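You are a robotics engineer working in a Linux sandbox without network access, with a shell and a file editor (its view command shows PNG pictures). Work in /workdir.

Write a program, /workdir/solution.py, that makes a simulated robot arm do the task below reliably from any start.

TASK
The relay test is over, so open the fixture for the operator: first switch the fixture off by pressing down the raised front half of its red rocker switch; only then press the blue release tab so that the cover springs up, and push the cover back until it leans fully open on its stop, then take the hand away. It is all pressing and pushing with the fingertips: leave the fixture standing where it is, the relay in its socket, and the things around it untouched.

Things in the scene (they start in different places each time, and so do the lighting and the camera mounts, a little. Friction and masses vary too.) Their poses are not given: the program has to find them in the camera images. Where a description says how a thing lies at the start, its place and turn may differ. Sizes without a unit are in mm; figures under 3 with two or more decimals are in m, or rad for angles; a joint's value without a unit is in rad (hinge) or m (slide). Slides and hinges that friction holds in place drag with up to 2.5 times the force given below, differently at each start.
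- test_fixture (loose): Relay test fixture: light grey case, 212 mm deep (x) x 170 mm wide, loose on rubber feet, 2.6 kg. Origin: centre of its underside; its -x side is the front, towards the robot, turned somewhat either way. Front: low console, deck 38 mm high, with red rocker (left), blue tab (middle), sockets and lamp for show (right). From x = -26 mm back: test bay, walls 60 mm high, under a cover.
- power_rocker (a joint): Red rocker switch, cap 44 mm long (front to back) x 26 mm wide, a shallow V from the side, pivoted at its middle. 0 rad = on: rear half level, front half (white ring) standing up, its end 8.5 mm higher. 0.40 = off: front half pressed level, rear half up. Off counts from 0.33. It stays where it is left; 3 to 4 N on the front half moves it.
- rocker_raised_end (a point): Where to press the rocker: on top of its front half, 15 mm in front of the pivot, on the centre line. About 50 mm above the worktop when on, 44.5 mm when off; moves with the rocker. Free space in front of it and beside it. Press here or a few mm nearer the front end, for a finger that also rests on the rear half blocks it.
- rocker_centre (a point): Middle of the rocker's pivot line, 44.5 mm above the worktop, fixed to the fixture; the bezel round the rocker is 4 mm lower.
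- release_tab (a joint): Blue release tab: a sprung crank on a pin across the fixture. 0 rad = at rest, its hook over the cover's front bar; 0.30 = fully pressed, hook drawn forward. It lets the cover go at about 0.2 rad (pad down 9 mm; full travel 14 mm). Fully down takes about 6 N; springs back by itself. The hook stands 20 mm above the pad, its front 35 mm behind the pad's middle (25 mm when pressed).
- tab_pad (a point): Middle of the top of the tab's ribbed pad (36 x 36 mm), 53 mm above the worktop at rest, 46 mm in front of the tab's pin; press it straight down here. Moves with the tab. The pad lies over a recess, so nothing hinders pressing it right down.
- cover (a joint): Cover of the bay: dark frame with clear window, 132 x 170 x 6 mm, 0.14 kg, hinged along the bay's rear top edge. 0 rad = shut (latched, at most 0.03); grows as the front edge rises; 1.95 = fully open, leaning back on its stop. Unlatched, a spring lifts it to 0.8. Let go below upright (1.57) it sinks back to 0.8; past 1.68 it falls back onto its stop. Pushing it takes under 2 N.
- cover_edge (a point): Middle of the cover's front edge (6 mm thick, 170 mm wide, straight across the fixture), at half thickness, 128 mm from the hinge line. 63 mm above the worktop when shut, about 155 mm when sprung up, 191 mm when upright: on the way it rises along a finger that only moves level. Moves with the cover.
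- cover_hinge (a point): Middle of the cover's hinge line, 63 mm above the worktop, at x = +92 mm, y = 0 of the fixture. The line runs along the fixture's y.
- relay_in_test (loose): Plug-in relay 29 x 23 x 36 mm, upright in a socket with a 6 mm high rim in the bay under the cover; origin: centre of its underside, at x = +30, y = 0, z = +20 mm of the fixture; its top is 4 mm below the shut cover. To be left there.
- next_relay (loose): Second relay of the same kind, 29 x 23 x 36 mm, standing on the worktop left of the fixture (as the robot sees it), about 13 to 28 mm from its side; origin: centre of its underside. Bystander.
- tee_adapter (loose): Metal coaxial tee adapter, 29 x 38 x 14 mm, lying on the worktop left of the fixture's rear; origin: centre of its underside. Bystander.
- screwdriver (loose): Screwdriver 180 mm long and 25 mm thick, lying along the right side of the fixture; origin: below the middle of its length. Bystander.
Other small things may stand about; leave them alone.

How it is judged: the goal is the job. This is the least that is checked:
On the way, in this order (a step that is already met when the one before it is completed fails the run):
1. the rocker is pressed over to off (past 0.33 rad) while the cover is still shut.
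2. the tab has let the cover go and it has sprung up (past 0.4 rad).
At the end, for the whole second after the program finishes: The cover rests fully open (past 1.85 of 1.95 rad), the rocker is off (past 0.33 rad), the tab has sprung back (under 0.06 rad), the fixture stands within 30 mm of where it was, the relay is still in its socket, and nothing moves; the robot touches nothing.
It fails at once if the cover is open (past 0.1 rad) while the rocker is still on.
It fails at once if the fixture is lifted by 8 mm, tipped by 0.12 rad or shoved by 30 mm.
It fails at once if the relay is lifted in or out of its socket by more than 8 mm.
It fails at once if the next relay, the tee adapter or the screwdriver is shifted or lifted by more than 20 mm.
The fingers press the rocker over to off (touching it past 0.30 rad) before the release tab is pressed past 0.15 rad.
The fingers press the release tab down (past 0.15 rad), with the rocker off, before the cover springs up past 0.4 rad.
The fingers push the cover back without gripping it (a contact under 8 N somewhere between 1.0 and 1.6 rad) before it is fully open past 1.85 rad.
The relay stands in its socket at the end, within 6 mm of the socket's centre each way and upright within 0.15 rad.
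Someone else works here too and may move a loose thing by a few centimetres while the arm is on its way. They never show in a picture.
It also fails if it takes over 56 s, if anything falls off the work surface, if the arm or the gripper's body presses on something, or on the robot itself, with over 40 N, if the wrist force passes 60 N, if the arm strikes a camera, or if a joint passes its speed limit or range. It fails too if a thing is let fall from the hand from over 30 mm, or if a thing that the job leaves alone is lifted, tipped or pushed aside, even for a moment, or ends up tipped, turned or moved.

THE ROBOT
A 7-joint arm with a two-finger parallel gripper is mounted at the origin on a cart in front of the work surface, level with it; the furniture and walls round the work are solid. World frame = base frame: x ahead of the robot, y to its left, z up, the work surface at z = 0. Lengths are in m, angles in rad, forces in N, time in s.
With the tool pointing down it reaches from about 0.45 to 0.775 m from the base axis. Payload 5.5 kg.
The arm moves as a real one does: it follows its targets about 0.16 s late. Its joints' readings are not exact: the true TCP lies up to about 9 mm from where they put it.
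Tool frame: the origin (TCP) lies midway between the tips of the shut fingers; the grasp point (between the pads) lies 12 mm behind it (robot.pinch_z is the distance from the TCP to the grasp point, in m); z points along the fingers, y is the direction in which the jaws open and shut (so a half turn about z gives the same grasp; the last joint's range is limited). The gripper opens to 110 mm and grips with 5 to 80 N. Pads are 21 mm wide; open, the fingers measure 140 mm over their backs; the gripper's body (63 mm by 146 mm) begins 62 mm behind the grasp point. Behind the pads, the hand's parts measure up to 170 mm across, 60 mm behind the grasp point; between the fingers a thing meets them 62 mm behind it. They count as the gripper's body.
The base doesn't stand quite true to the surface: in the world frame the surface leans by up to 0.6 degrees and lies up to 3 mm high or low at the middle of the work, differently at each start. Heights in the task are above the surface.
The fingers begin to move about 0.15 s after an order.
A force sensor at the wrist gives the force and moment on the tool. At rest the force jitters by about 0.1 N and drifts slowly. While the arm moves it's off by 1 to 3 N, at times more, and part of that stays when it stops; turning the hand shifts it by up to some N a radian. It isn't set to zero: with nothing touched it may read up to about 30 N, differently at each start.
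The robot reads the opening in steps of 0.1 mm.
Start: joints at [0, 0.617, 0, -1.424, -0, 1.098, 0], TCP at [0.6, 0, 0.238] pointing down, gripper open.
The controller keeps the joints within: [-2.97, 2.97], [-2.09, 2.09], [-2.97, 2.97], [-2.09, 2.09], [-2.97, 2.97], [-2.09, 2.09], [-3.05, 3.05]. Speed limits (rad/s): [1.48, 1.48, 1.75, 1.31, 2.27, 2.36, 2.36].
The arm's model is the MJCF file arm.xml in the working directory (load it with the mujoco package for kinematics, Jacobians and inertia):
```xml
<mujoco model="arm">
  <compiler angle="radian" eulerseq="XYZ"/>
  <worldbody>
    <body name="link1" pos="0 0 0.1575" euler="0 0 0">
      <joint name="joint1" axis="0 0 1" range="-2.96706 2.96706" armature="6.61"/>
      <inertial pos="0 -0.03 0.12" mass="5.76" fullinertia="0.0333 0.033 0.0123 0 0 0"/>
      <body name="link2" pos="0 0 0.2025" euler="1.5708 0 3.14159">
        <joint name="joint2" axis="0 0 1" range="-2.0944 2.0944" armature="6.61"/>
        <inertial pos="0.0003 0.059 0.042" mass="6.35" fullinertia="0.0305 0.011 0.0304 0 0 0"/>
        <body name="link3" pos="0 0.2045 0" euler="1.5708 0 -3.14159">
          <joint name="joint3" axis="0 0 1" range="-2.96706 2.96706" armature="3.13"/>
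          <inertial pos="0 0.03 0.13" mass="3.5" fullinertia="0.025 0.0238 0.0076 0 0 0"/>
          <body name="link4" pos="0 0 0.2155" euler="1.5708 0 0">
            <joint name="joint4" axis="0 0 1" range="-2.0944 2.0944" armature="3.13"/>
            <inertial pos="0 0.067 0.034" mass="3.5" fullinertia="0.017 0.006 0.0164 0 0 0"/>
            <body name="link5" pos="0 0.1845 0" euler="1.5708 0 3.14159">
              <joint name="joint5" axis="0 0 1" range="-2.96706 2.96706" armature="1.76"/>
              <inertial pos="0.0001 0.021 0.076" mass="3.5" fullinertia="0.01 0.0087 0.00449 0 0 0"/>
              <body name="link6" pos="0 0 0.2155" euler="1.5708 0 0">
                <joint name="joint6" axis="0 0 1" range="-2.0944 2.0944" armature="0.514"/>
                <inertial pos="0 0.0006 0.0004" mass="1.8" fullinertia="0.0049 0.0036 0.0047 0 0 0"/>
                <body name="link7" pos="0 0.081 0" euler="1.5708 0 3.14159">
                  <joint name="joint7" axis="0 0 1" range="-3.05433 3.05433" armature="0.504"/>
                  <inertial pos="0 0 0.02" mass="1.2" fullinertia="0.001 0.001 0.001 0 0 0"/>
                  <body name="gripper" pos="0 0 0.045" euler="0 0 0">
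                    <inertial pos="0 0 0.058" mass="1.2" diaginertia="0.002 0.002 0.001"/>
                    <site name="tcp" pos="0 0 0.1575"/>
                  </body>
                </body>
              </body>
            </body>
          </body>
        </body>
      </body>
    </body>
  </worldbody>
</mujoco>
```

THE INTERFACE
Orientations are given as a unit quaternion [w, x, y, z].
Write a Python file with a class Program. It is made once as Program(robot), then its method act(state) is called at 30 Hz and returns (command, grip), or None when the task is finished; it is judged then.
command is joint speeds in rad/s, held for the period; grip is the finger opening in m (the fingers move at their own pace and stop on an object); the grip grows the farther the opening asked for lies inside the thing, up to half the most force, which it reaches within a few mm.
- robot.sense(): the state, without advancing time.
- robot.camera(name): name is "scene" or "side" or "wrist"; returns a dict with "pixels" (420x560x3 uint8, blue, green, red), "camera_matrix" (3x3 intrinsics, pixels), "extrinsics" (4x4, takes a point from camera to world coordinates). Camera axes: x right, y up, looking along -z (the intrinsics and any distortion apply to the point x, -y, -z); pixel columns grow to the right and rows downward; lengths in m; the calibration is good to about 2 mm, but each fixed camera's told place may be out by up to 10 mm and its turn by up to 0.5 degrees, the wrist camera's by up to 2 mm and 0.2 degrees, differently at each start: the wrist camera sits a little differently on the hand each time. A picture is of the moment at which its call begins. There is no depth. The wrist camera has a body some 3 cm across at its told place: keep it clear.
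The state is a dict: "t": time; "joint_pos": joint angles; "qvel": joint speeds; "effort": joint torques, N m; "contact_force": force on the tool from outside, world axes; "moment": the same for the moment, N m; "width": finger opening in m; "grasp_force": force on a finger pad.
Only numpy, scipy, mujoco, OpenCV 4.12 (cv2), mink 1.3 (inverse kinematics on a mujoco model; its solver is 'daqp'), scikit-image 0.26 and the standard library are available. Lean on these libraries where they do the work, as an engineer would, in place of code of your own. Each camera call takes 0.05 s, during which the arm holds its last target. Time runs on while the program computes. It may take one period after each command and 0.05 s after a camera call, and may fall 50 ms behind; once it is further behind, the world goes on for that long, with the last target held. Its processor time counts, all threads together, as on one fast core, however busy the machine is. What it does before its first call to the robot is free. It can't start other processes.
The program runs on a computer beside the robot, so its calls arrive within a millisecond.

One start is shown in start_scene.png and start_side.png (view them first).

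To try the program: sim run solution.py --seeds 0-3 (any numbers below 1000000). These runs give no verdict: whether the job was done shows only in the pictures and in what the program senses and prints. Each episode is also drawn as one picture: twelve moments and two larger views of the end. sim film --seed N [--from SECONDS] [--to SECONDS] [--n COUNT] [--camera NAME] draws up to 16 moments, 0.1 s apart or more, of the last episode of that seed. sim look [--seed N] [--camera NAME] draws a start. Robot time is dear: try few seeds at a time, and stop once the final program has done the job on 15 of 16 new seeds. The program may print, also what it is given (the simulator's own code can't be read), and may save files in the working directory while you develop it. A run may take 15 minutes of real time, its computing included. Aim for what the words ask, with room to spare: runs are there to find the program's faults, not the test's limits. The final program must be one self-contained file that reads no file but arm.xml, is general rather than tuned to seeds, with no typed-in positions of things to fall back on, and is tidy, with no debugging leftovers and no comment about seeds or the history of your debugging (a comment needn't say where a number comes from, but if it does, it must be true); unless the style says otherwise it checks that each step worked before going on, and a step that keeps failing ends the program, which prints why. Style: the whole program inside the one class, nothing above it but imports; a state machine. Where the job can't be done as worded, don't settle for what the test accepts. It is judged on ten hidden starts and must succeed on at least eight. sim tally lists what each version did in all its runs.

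View /workdir/start_scene.png

View /workdir/start_side.png

```bash
cd /workdir; ls -la; sim --help; sim run --help; sim look --help; sim film --help; nproc
```

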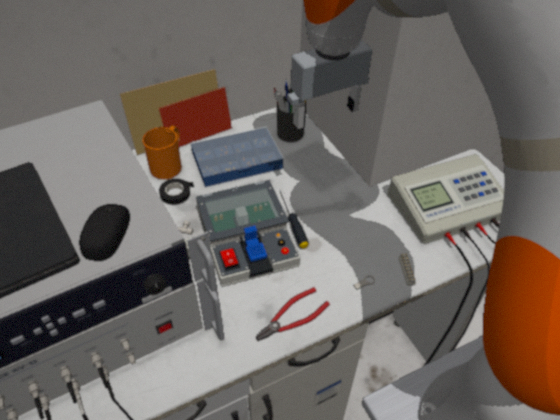

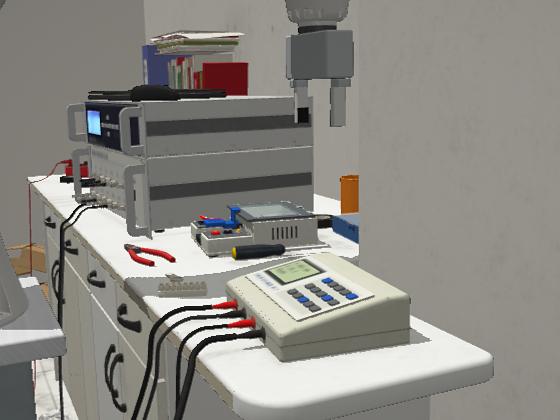

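```text
total 648
drwxr-xr-x  3 agent agent   4096 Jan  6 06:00 .
drwxr-xr-x 23 root  root    4096 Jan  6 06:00 ..
-rw-r--r--  1 agent agent   2241 Jan  1  1970 arm.xml
drwxr-xr-x  2 agent agent   4096 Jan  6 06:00 pics
-rw-r--r--  1 agent agent 364648 Jan  1  1970 start_scene.png
-rw-r--r--  1 agent agent 275376 Jan  1  1970 start_side.png
usage: sim [-h] {run,look,film,tally} ...

positional arguments:
  {run,look,film,tally}

options:
  -h, --help            show this help message and exit
usage: sim run [-h] [--seeds SEEDS] [--film] program

positional arguments:
  program

options:
  -h, --help     show this help message and exit
  --seeds SEEDS
  --film
usage: sim look [-h] [--seed SEED] [--camera CAMERA]

options:
  -h, --help       show this help message and exit
  --seed SEED
  --camera CAMERA
usage: sim film [-h] [--seed SEED] [--from START] [--to STOP] [--n N]
                [--camera CAMERA]

options:
  -h, --help       show this help message and exit
  --seed SEED
  --from START
  --to STOP
  --n N
  --camera CAMERA
4
```

```bash
cd /workdir; for s in 0 1 2 3; do for c in wrist scene side; do sim look --seed $s --camera $c; done; done; ls pics; sim tally
```

```text
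picture: /workdir/pics/look_1.png
picture: /workdir/pics/look_2.png
picture: /workdir/pics/look_3.png
picture: /workdir/pics/look_4.png
picture: /workdir/pics/look_5.png
picture: /workdir/pics/look_6.png
picture: /workdir/pics/look_7.png
picture: /workdir/pics/look_8.png
picture: /workdir/pics/look_9.png
picture: /workdir/pics/look_10.png
picture: /workdir/pics/look_11.png
picture: /workdir/pics/look_12.png
look_1.png
look_10.png
look_11.png
look_12.png
look_2.png
look_3.png
look_4.png
look_5.png
look_6.png
look_7.png
look_8.png
look_9.png
no runs yet
```

```bash
cd /workdir; python3 -c "
import cv2,numpy as np
im=[cv2.imread(f'pics/look_{i}.png') for i in range(1,13)]
print(im[0].shape)
cv2.imwrite('m.png',np.vstack([np.hstack(im[3*i:3*i+3]) for i in range(4)]))"
```

View /workdir/m.png

```text
(420, 560, 3)
```

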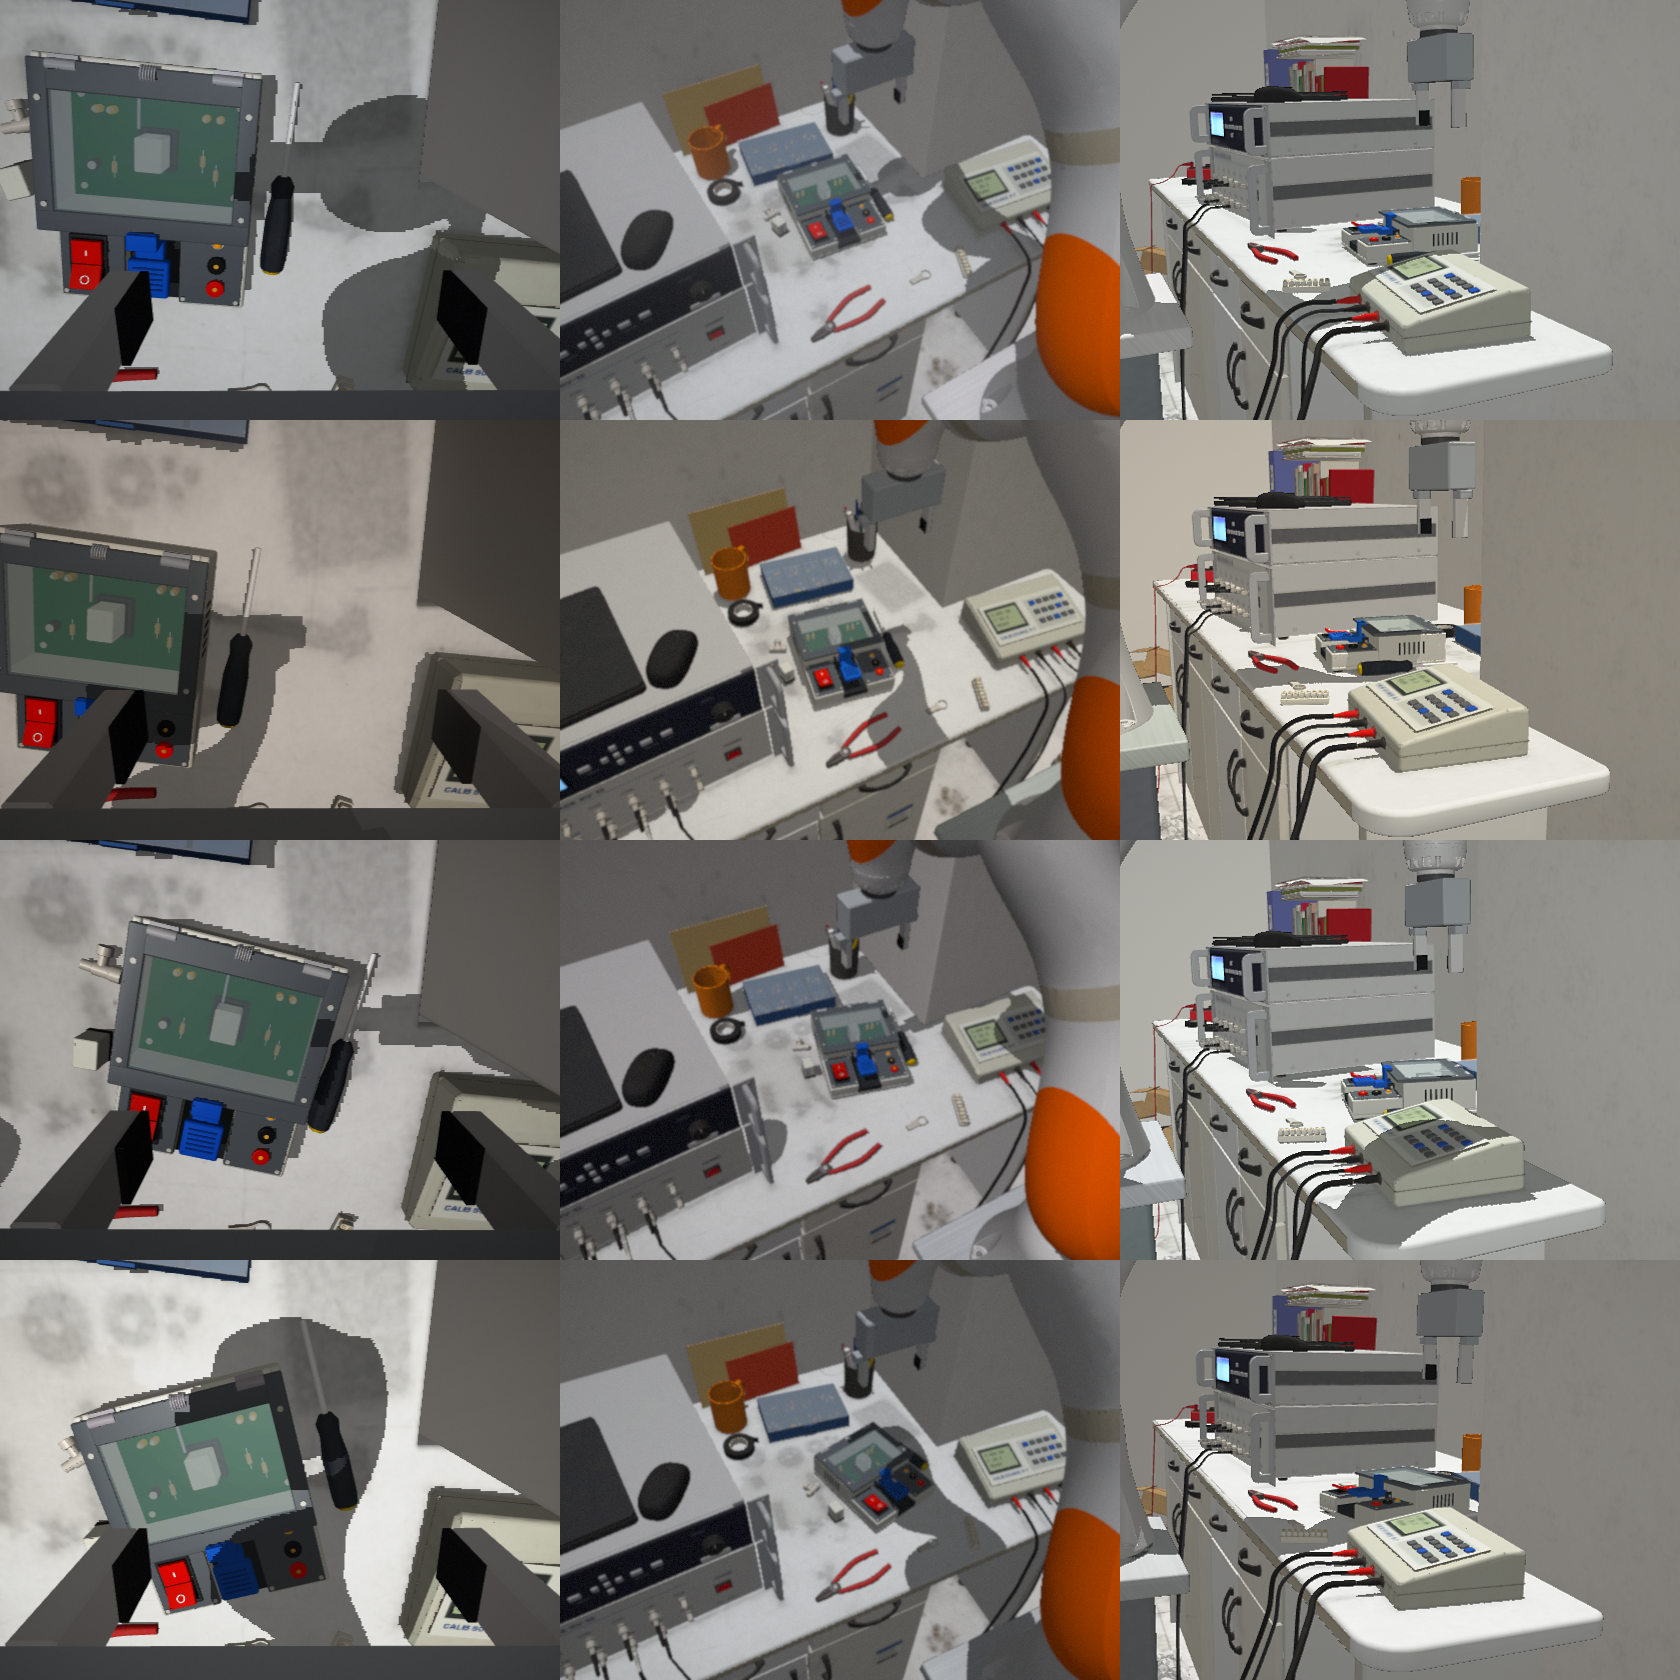

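```bash
cd /workdir; mkdir -p d; cat > explore.py <<'E'
import numpy as np, mujoco, cv2, pickle, time
from scipy.spatial.transform import Rotation as Rot
class Program:
    def __init__(s, robot):
        s.r=robot; s.m=mujoco.MjModel.from_xml_path('arm.xml'); s.d=mujoco.MjData(s.m)
        s.g=s.run(); s.log=[]; s.shots=[]
    def fk(s,q):
        s.d.qpos[:]=q; mujoco.mj_kinematics(s.m,s.d); mujoco.mj_comPos(s.m,s.d)
        return s.d.site_xpos[0].copy(), s.d.site_xmat[0].reshape(3,3).copy()
    def move(s,p1,R1,T):
        p0,R0=s.fk(s.q); rv=Rot.from_matrix(R1@R0.T).as_rotvec(); n=int(T*30)
        for i in range(1,n+1):
            u=i/n; u=u*u*(3-2*u)
            p,R=s.fk(s.q); J=np.zeros((6,7)); mujoco.mj_jacSite(s.m,s.d,J[:3],J[3:],0)
            e=np.r_[p0+(p1-p0)*u-p, Rot.from_matrix(Rot.from_rotvec(rv*u).as_matrix()@R0@R.T).as_rotvec()]
            dq=np.linalg.pinv(J)@e; s.q=s.q+dq
            yield dq*30
        for i in range(15): yield np.zeros(7)
    def shot(s,n):
        st=s.r.sense(); c=s.r.camera(n); p,R=s.fk(st['joint_pos'])
        s.shots.append(dict(c,name=n,q=st['joint_pos'],p=p,R=R))
        T=np.eye(4);T[:3,:3]=R;T[:3,3]=p
        print(n,p.round(4),(s.fk(s.q)[0]-p).round(4)); 
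        if len(s.shots)<5: print(np.round(c['camera_matrix'],2),np.round(c['extrinsics'],4),np.round(np.linalg.inv(T)@c['extrinsics'],4),R.round(3),c.keys(),sep='\n')
    def run(s):
        s.q=np.array(s.st['joint_pos']); print(s.st, s.r.pinch_z, [a for a in dir(s.r) if a[0]!='_'])
        for n in ('wrist','scene','side'): s.shot(n)
        p,R=s.fk(s.q)
        for P in ([.6,.08,.238],[.56,.08,.2],[.54,.12,.14],[.54,.05,.14],[.58,.08,.12]):
            yield from s.move(np.array(P),R,1.0); s.shot('wrist')
        s.shot('side'); s.shot('scene')
        pickle.dump((s.shots,s.log),open('d/ex_%d.pkl'%int(time.time()*10),'wb'))
    def act(s,st):
        s.st=st
        try: v=next(s.g)
        except StopIteration: return None
        s.log.append((dict(st),s.q.copy()))
        return v,0.0
E
sim run explore.py --seeds 0; ls d
```

```text
seed 0: ran (9.3 s)
  peaks (forces smoothed over 0.04 s; joint_speed as a share of its limit): {'wrist_N': 0.82, 'joint_speed': 0.19}
  printed:
    {'t': 0.0, 'joint_pos': array([-2.42701070e-06,  6.17298796e-01,  4.46381826e-06, -1.42439865e+00,
           -8.52624545e-08,  1.09829197e+00,  4.40474304e-06]), 'qvel': array([-1.72649918e-03, -7.69502610e-04, -1.53513310e-03, -1.50534391e-04,
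            1.28100532e-03,  2.31733428e-03,  7.13396824e-05]), 'effort': array([-3.45975669e-01, -6.02344048e+01, -7.79180290e-01,  2.47892588e+01,
           -6.78088994e-01, -1.59664604e-02,  1.20611231e-02]), 'contact_force': array([  6.93438848,  13.46266549, -22.55856108]), 'moment': array([ 0.67021694, -0.2952947 ,  0.02695877]), 'grasp_force': 0.0, 'width': 0.11054800000000001} 0.0125 ['MotionError', 'camera', 'pinch_z', 'sense']
    wrist [0.6    0.     0.2375] [0. 0. 0.]
    [[402.9    0.   271.14]
     [  0.   402.9  208.56]
     [  0.     0.     1.  ]]
    [[ 8.000e-04  9.557e-01  2.942e-01  6.771e-01]
     [-1.000e+00  4.000e-04  1.400e-03  9.000e-03]
     [ 1.200e-03 -2.942e-01  9.557e-01  3.739e-01]
     [ 0.000e+00  0.000e+00  0.000e+00  1.000e+00]]
    [[-8.000e-04 -9.553e-01 -2.957e-01 -7.730e-02]
     [-1.000e+00  4.000e-04  1.400e-03  9.000e-03]
     [-1.200e-03  2.958e-01 -9.553e-01 -1.363e-01]
     [ 0.000e+00  0.000e+00  0.000e+00  1.000e+00]]
    [[-1.     0.     0.002]
     [ 0.     1.     0.   ]
     [-0.002  0.    -1.   ]]
    dict_keys(['pixels', 'camera_matrix', 'extrinsics'])
    scene [ 0.6    -0.      0.2375] [0. 0. 0.]
    [[525.78   0.   279.03]
     [  0.   525.78 210.13]
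     [  0.     0.     1.  ]]
    [[-0.4847  0.6537 -0.5812 -0.1047]
     [-0.8743 -0.3817  0.2998  0.4301]
     [-0.0259  0.6534  0.7565  0.8932]
     [ 0.      0.      0.      1.    ]]
    [[ 0.4847 -0.6547  0.58    0.7037]
     [-0.8743 -0.3817  0.2998  0.4301]
     [ 0.0251 -0.6524 -0.7575 -0.6568]
     [ 0.      0.      0.      1.    ]]
    [[-1.     0.     0.002]
     [ 0.     1.     0.   ]
     [-0.002  0.    -1.   ]]
    dict_keys(['pixels', 'camera_matrix', 'extrinsics'])
    side [ 0.6    -0.      0.2375] [0. 0. 0.]
    [[709.9    0.   265.26]
     [  0.   709.9  213.34]
     [  0.     0.     1.  ]]
    [[ 0.9115  0.0938 -0.4004  0.0225]
     [-0.4102  0.1395 -0.9013 -1.0744]
     [-0.0287  0.9858  0.1656  0.2883]
     [ 0.      0.      0.      1.    ]]
    [[-0.9115 -0.0953  0.4001  0.5775]
     [-0.4102  0.1395 -0.9013 -1.0744]
     [ 0.0301 -0.9856 -0.1662 -0.0517]
     [ 0.      0.      0.      1.    ]]
    [[-1.     0.     0.002]
     [ 0.     1.    -0.   ]
     [-0.002 -0.    -1.   ]]
    dict_keys(['pixels', 'camera_matrix', 'extrinsics'])
    wrist [0.6   0.08  0.238] [0. 0. 0.]
    [[402.9    0.   271.14]
     [  0.   402.9  208.56]
     [  0.     0.     1.  ]]
    [[ 8.000e-04  9.557e-01  2.942e-01  6.770e-01]
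     [-1.000e+00  4.000e-04  1.400e-03  8.900e-02]
     [ 1.200e-03 -2.942e-01  9.557e-01  3.744e-01]
     [ 0.000e+00  0.000e+00  0.000e+00  1.000e+00]]
    [[-8.000e-04 -9.553e-01 -2.957e-01 -7.730e-02]
     [-1.000e+00  4.000e-04  1.400e-03  9.000e-03]
     [-1.200e-03  2.957e-01 -9.553e-01 -1.363e-01]
     [ 0.000e+00  0.000e+00  0.000e+00  1.000e+00]]
    [[-1.     0.     0.002]
     [ 0.     1.     0.   ]
     [-0.002  0.    -1.   ]]
    dict_keys(['pixels', 'camera_matrix', 'extrinsics'])
    wrist [0.56 0.08 0.2 ] [-0. -0. -0.]
    wrist [0.54 0.12 0.14] [ 0.  0. -0.]
    wrist [0.54 0.05 0.14] [ 0. -0. -0.]
    wrist [0.58 0.08 0.12] [ 0.  0. -0.]
    side [0.58 0.08 0.12] [ 0.  0. -0.]
    scene [0.58 0.08 0.12] [0. 0. 0.]
seed 0 drawn, picture: /workdir/pics/film_1_0.png
1 run
ex_17992153497.pkl
```

```bash
cd /workdir; cat > mont.py <<'E'
import cv2,numpy as np
def mont(ims,n,f='m.png'):
    ims=list(ims)
    while len(ims)%n: ims.append(ims[0]*0)
    cv2.imwrite(f,np.vstack([np.hstack(ims[i:i+n]) for i in range(0,len(ims),n)]))
E
python3 -c "
import pickle,glob,cv2
from mont import *
S,L=pickle.load(open(glob.glob('d/ex*')[0],'rb'))
mont([cv2.resize(s['pixels'],None,fx=1.5,fy=1.5,interpolation=cv2.INTER_CUBIC) for s in S[3:9]],2)"
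```

View /workdir/m.png

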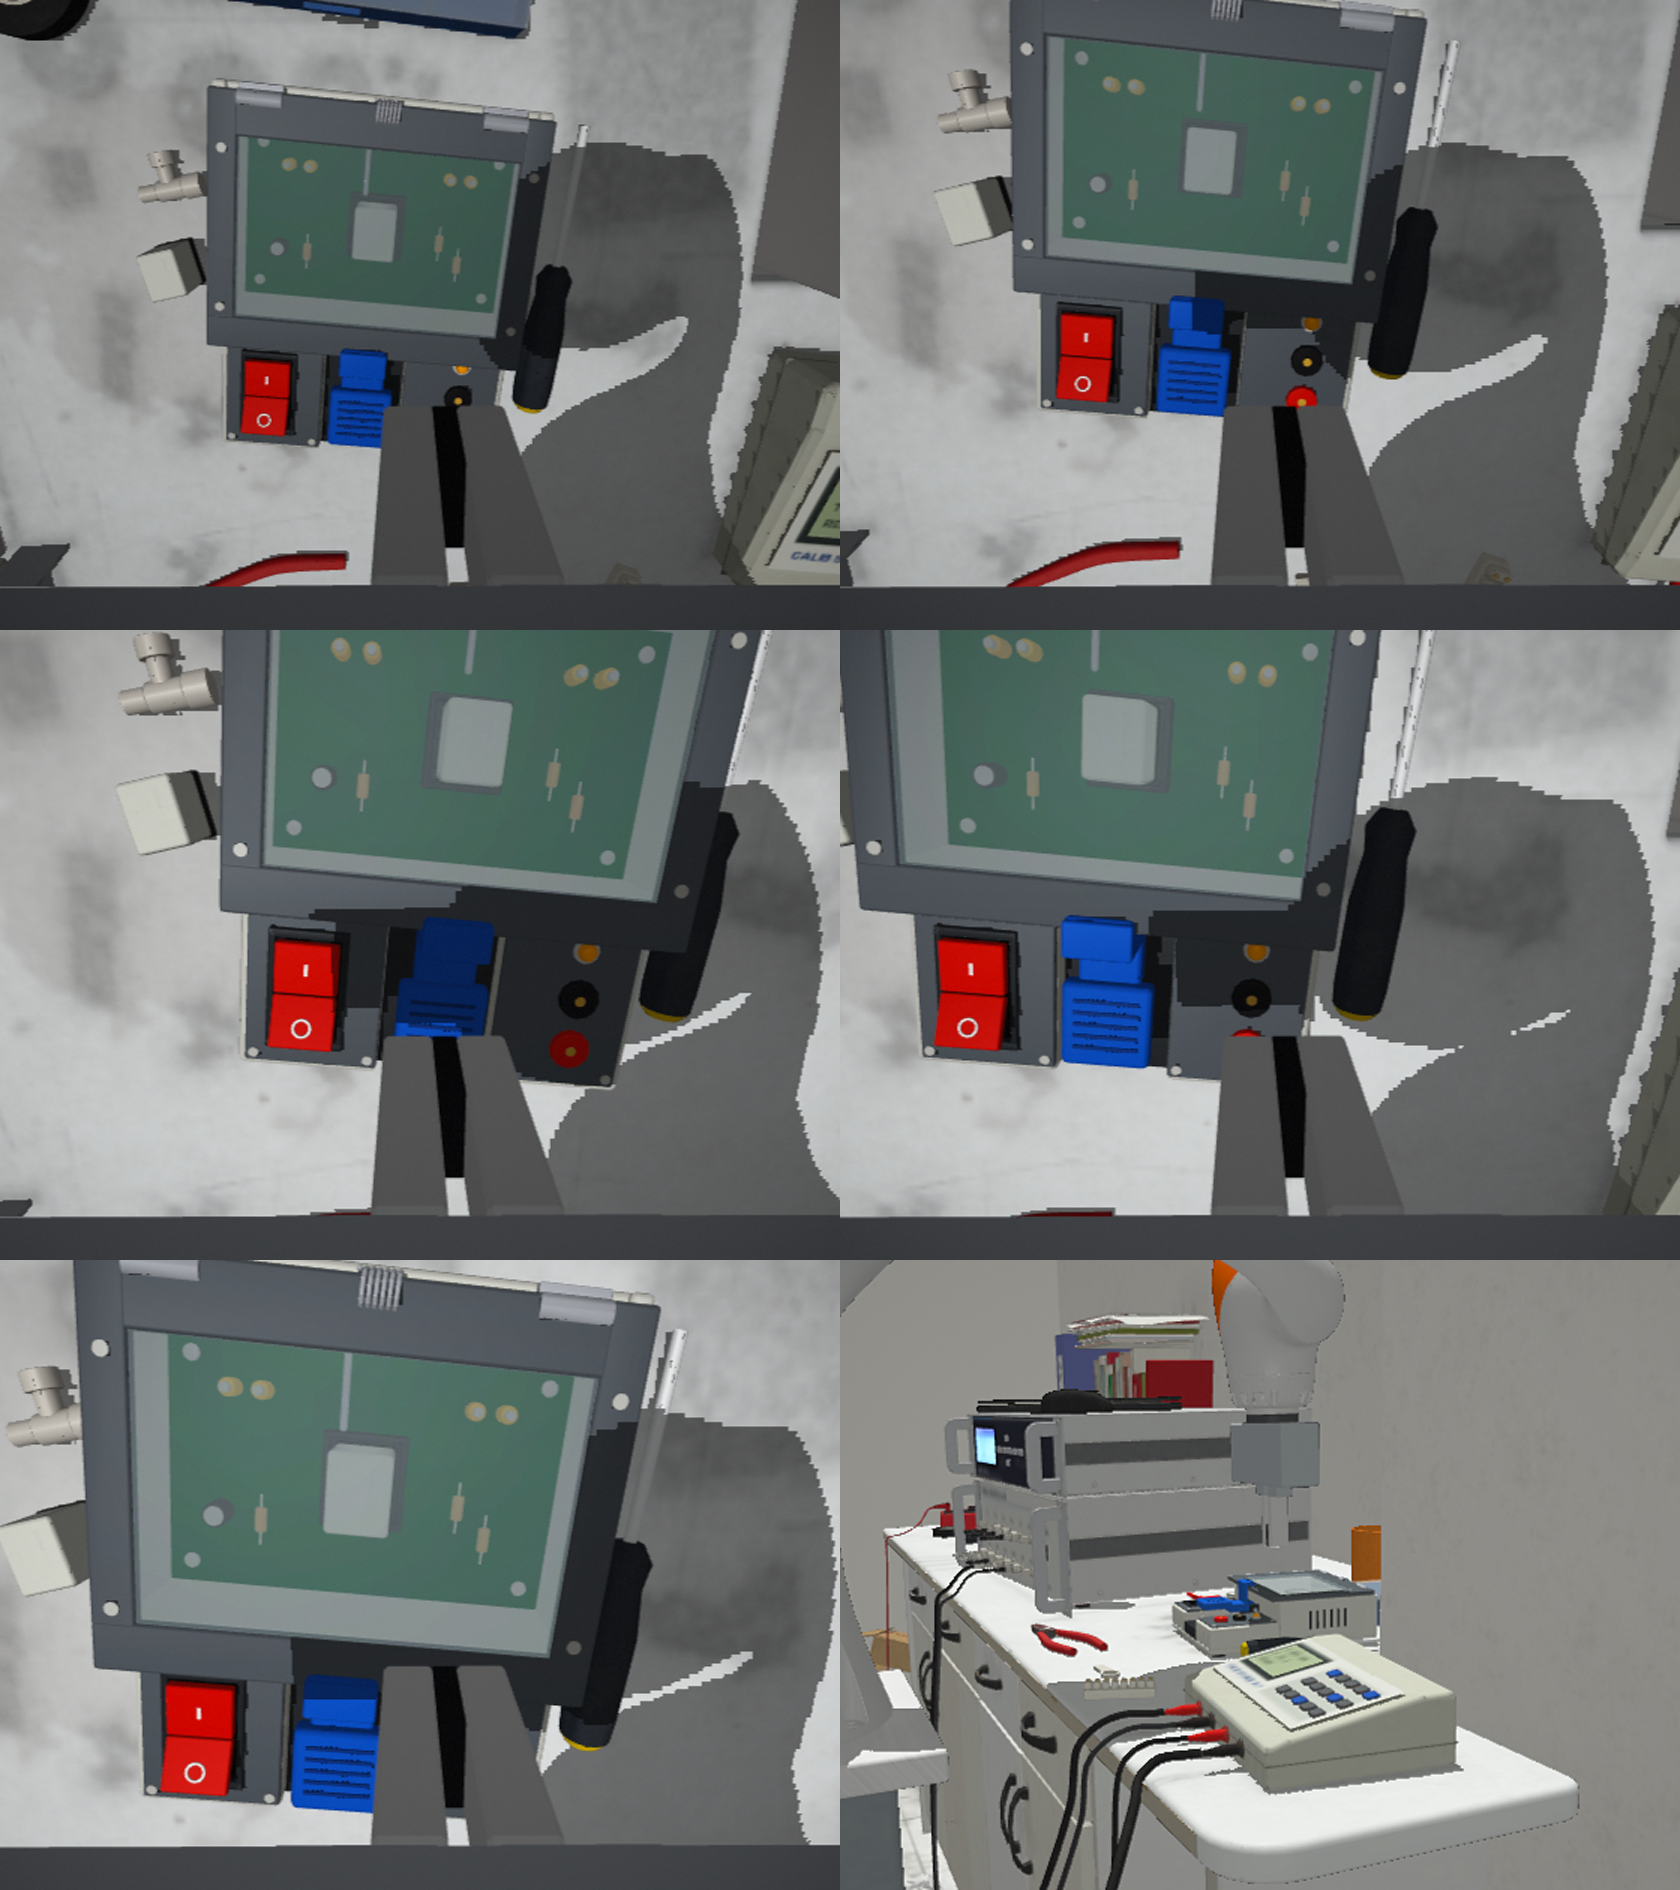

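```bash
cd /workdir; cat > z.py <<'E'
import pickle,glob,cv2,numpy as np
from mont import *
S,L=pickle.load(open(sorted(glob.glob('d/ex*'))[0],'rb'))
def crop(s,x0,y0,w=200,h=130,k=5):
    im=cv2.resize(s['pixels'][y0:y0+h,x0:x0+w],None,fx=k,fy=k,interpolation=cv2.INTER_CUBIC)
    im=(255*(im/255.)**0.7).astype(np.uint8)
    return im
mont([crop(S[6],40,180),crop(S[5],150,180),crop(S[7],80,265),crop(S[4],120,180),crop(S[8],190,190),crop(S[5],300,180)],2)
F=np.array([l[0]['contact_force'] for l in L]); print(F[::8].round(1))
import mujoco
m=mujoco.MjModel.from_xml_path('arm.xml');d=mujoco.MjData(m)
def fk(q):
    d.qpos[:]=q;mujoco.mj_kinematics(m,d);return d.site_xpos[0].copy()
for l in L[:50:2]: print(round(l[0]['t'],3),fk(l[0]['joint_pos']).round(4),fk(l[1]).round(4),l[0]['width'])
E
python3 z.py
```

View /workdir/m.png

```text
[[  6.9  13.5 -22.6]
 [  6.1  12.5 -22.6]
 [  5.2  13.7 -22.4]
 [  6.3  12.8 -23.3]
 [  7.5  14.6 -23.1]
 [  6.8  13.5 -22.5]
 [  7.   13.6 -22.5]
 [  7.5  13.1 -22.7]
 [  7.3  14.8 -22.4]
 [  6.4  12.9 -22.9]
 [  6.6  13.2 -22.6]
 [  6.9  13.6 -22.8]
 [  6.8  13.1 -21.6]
 [  6.5  12.9 -22.3]
 [  5.9  13.8 -21.9]
 [  6.8  13.1 -22.6]
 [  6.8  13.5 -23. ]
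 [  6.8  13.4 -22.6]
 [  5.9  14.4 -23.5]
 [  6.5  13.7 -22.3]
 [  5.8  13.8 -22.7]
 [  7.   12.3 -22.2]
 [  6.7  13.7 -22.6]
 [  6.3  13.4 -22.6]
 [  6.6  13.  -22.2]
 [  6.6  13.3 -22.2]
 [  7.4  13.6 -23.1]
 [  7.3  13.7 -22.6]
 [  7.1  13.8 -22.7]]
0.0 [0.6    0.     0.2375] [6.000e-01 3.000e-04 2.375e-01] 0.11054800000000001
0.217 [0.6    0.     0.2375] [0.6    0.0022 0.2375] 0.11054800000000001
0.283 [6.000e-01 3.000e-04 2.375e-01] [0.6    0.0059 0.2375] 0.11054800000000001
0.35 [0.6    0.0016 0.2375] [0.6    0.011  0.2376] 0.101384
0.417 [0.6    0.0042 0.2375] [0.6    0.0173 0.2376] 0.078184
0.483 [0.6    0.0083 0.2376] [0.6    0.0244 0.2377] 0.051388
0.55 [0.6001 0.0135 0.2376] [0.6    0.032  0.2377] 0.023664
0.617 [0.6001 0.0198 0.2376] [0.6    0.04   0.2378] 0.005916
0.683 [0.6001 0.0269 0.2377] [0.6    0.048  0.2378] 0.001508
0.75 [0.6001 0.0344 0.2377] [0.6    0.0556 0.2379] 0.000464
0.817 [0.6001 0.0422 0.2378] [0.6    0.0627 0.2379] 0.000464
0.883 [0.6001 0.0499 0.2378] [0.6    0.069  0.2379] 0.000464
0.95 [0.6001 0.0572 0.2379] [0.6    0.0741 0.238 ] 0.000464
1.017 [0.6001 0.0638 0.2379] [0.6    0.0778 0.238 ] 0.000464
1.083 [0.6    0.0696 0.2379] [0.6    0.0797 0.238 ] 0.000464
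1.15 [0.6    0.0741 0.238 ] [0.6   0.08  0.238] 0.000464
1.217 [0.6    0.0772 0.238 ] [0.6   0.08  0.238] 0.000464
1.283 [0.6    0.0788 0.238 ] [0.6   0.08  0.238] 0.000464
1.35 [0.6    0.0795 0.238 ] [0.6   0.08  0.238] 0.000464
1.417 [0.6    0.0798 0.238 ] [0.6   0.08  0.238] 0.000464
1.483 [0.6    0.0799 0.238 ] [0.6   0.08  0.238] 0.000464
1.55 [0.6    0.0799 0.238 ] [0.6   0.08  0.238] 0.000464
1.617 [0.6   0.08  0.238] [0.6   0.08  0.238] 0.000464
1.733 [0.6   0.08  0.238] [0.5995 0.08   0.2375] 0.000464
1.8 [0.6   0.08  0.238] [0.5981 0.08   0.2362] 0.000464
```

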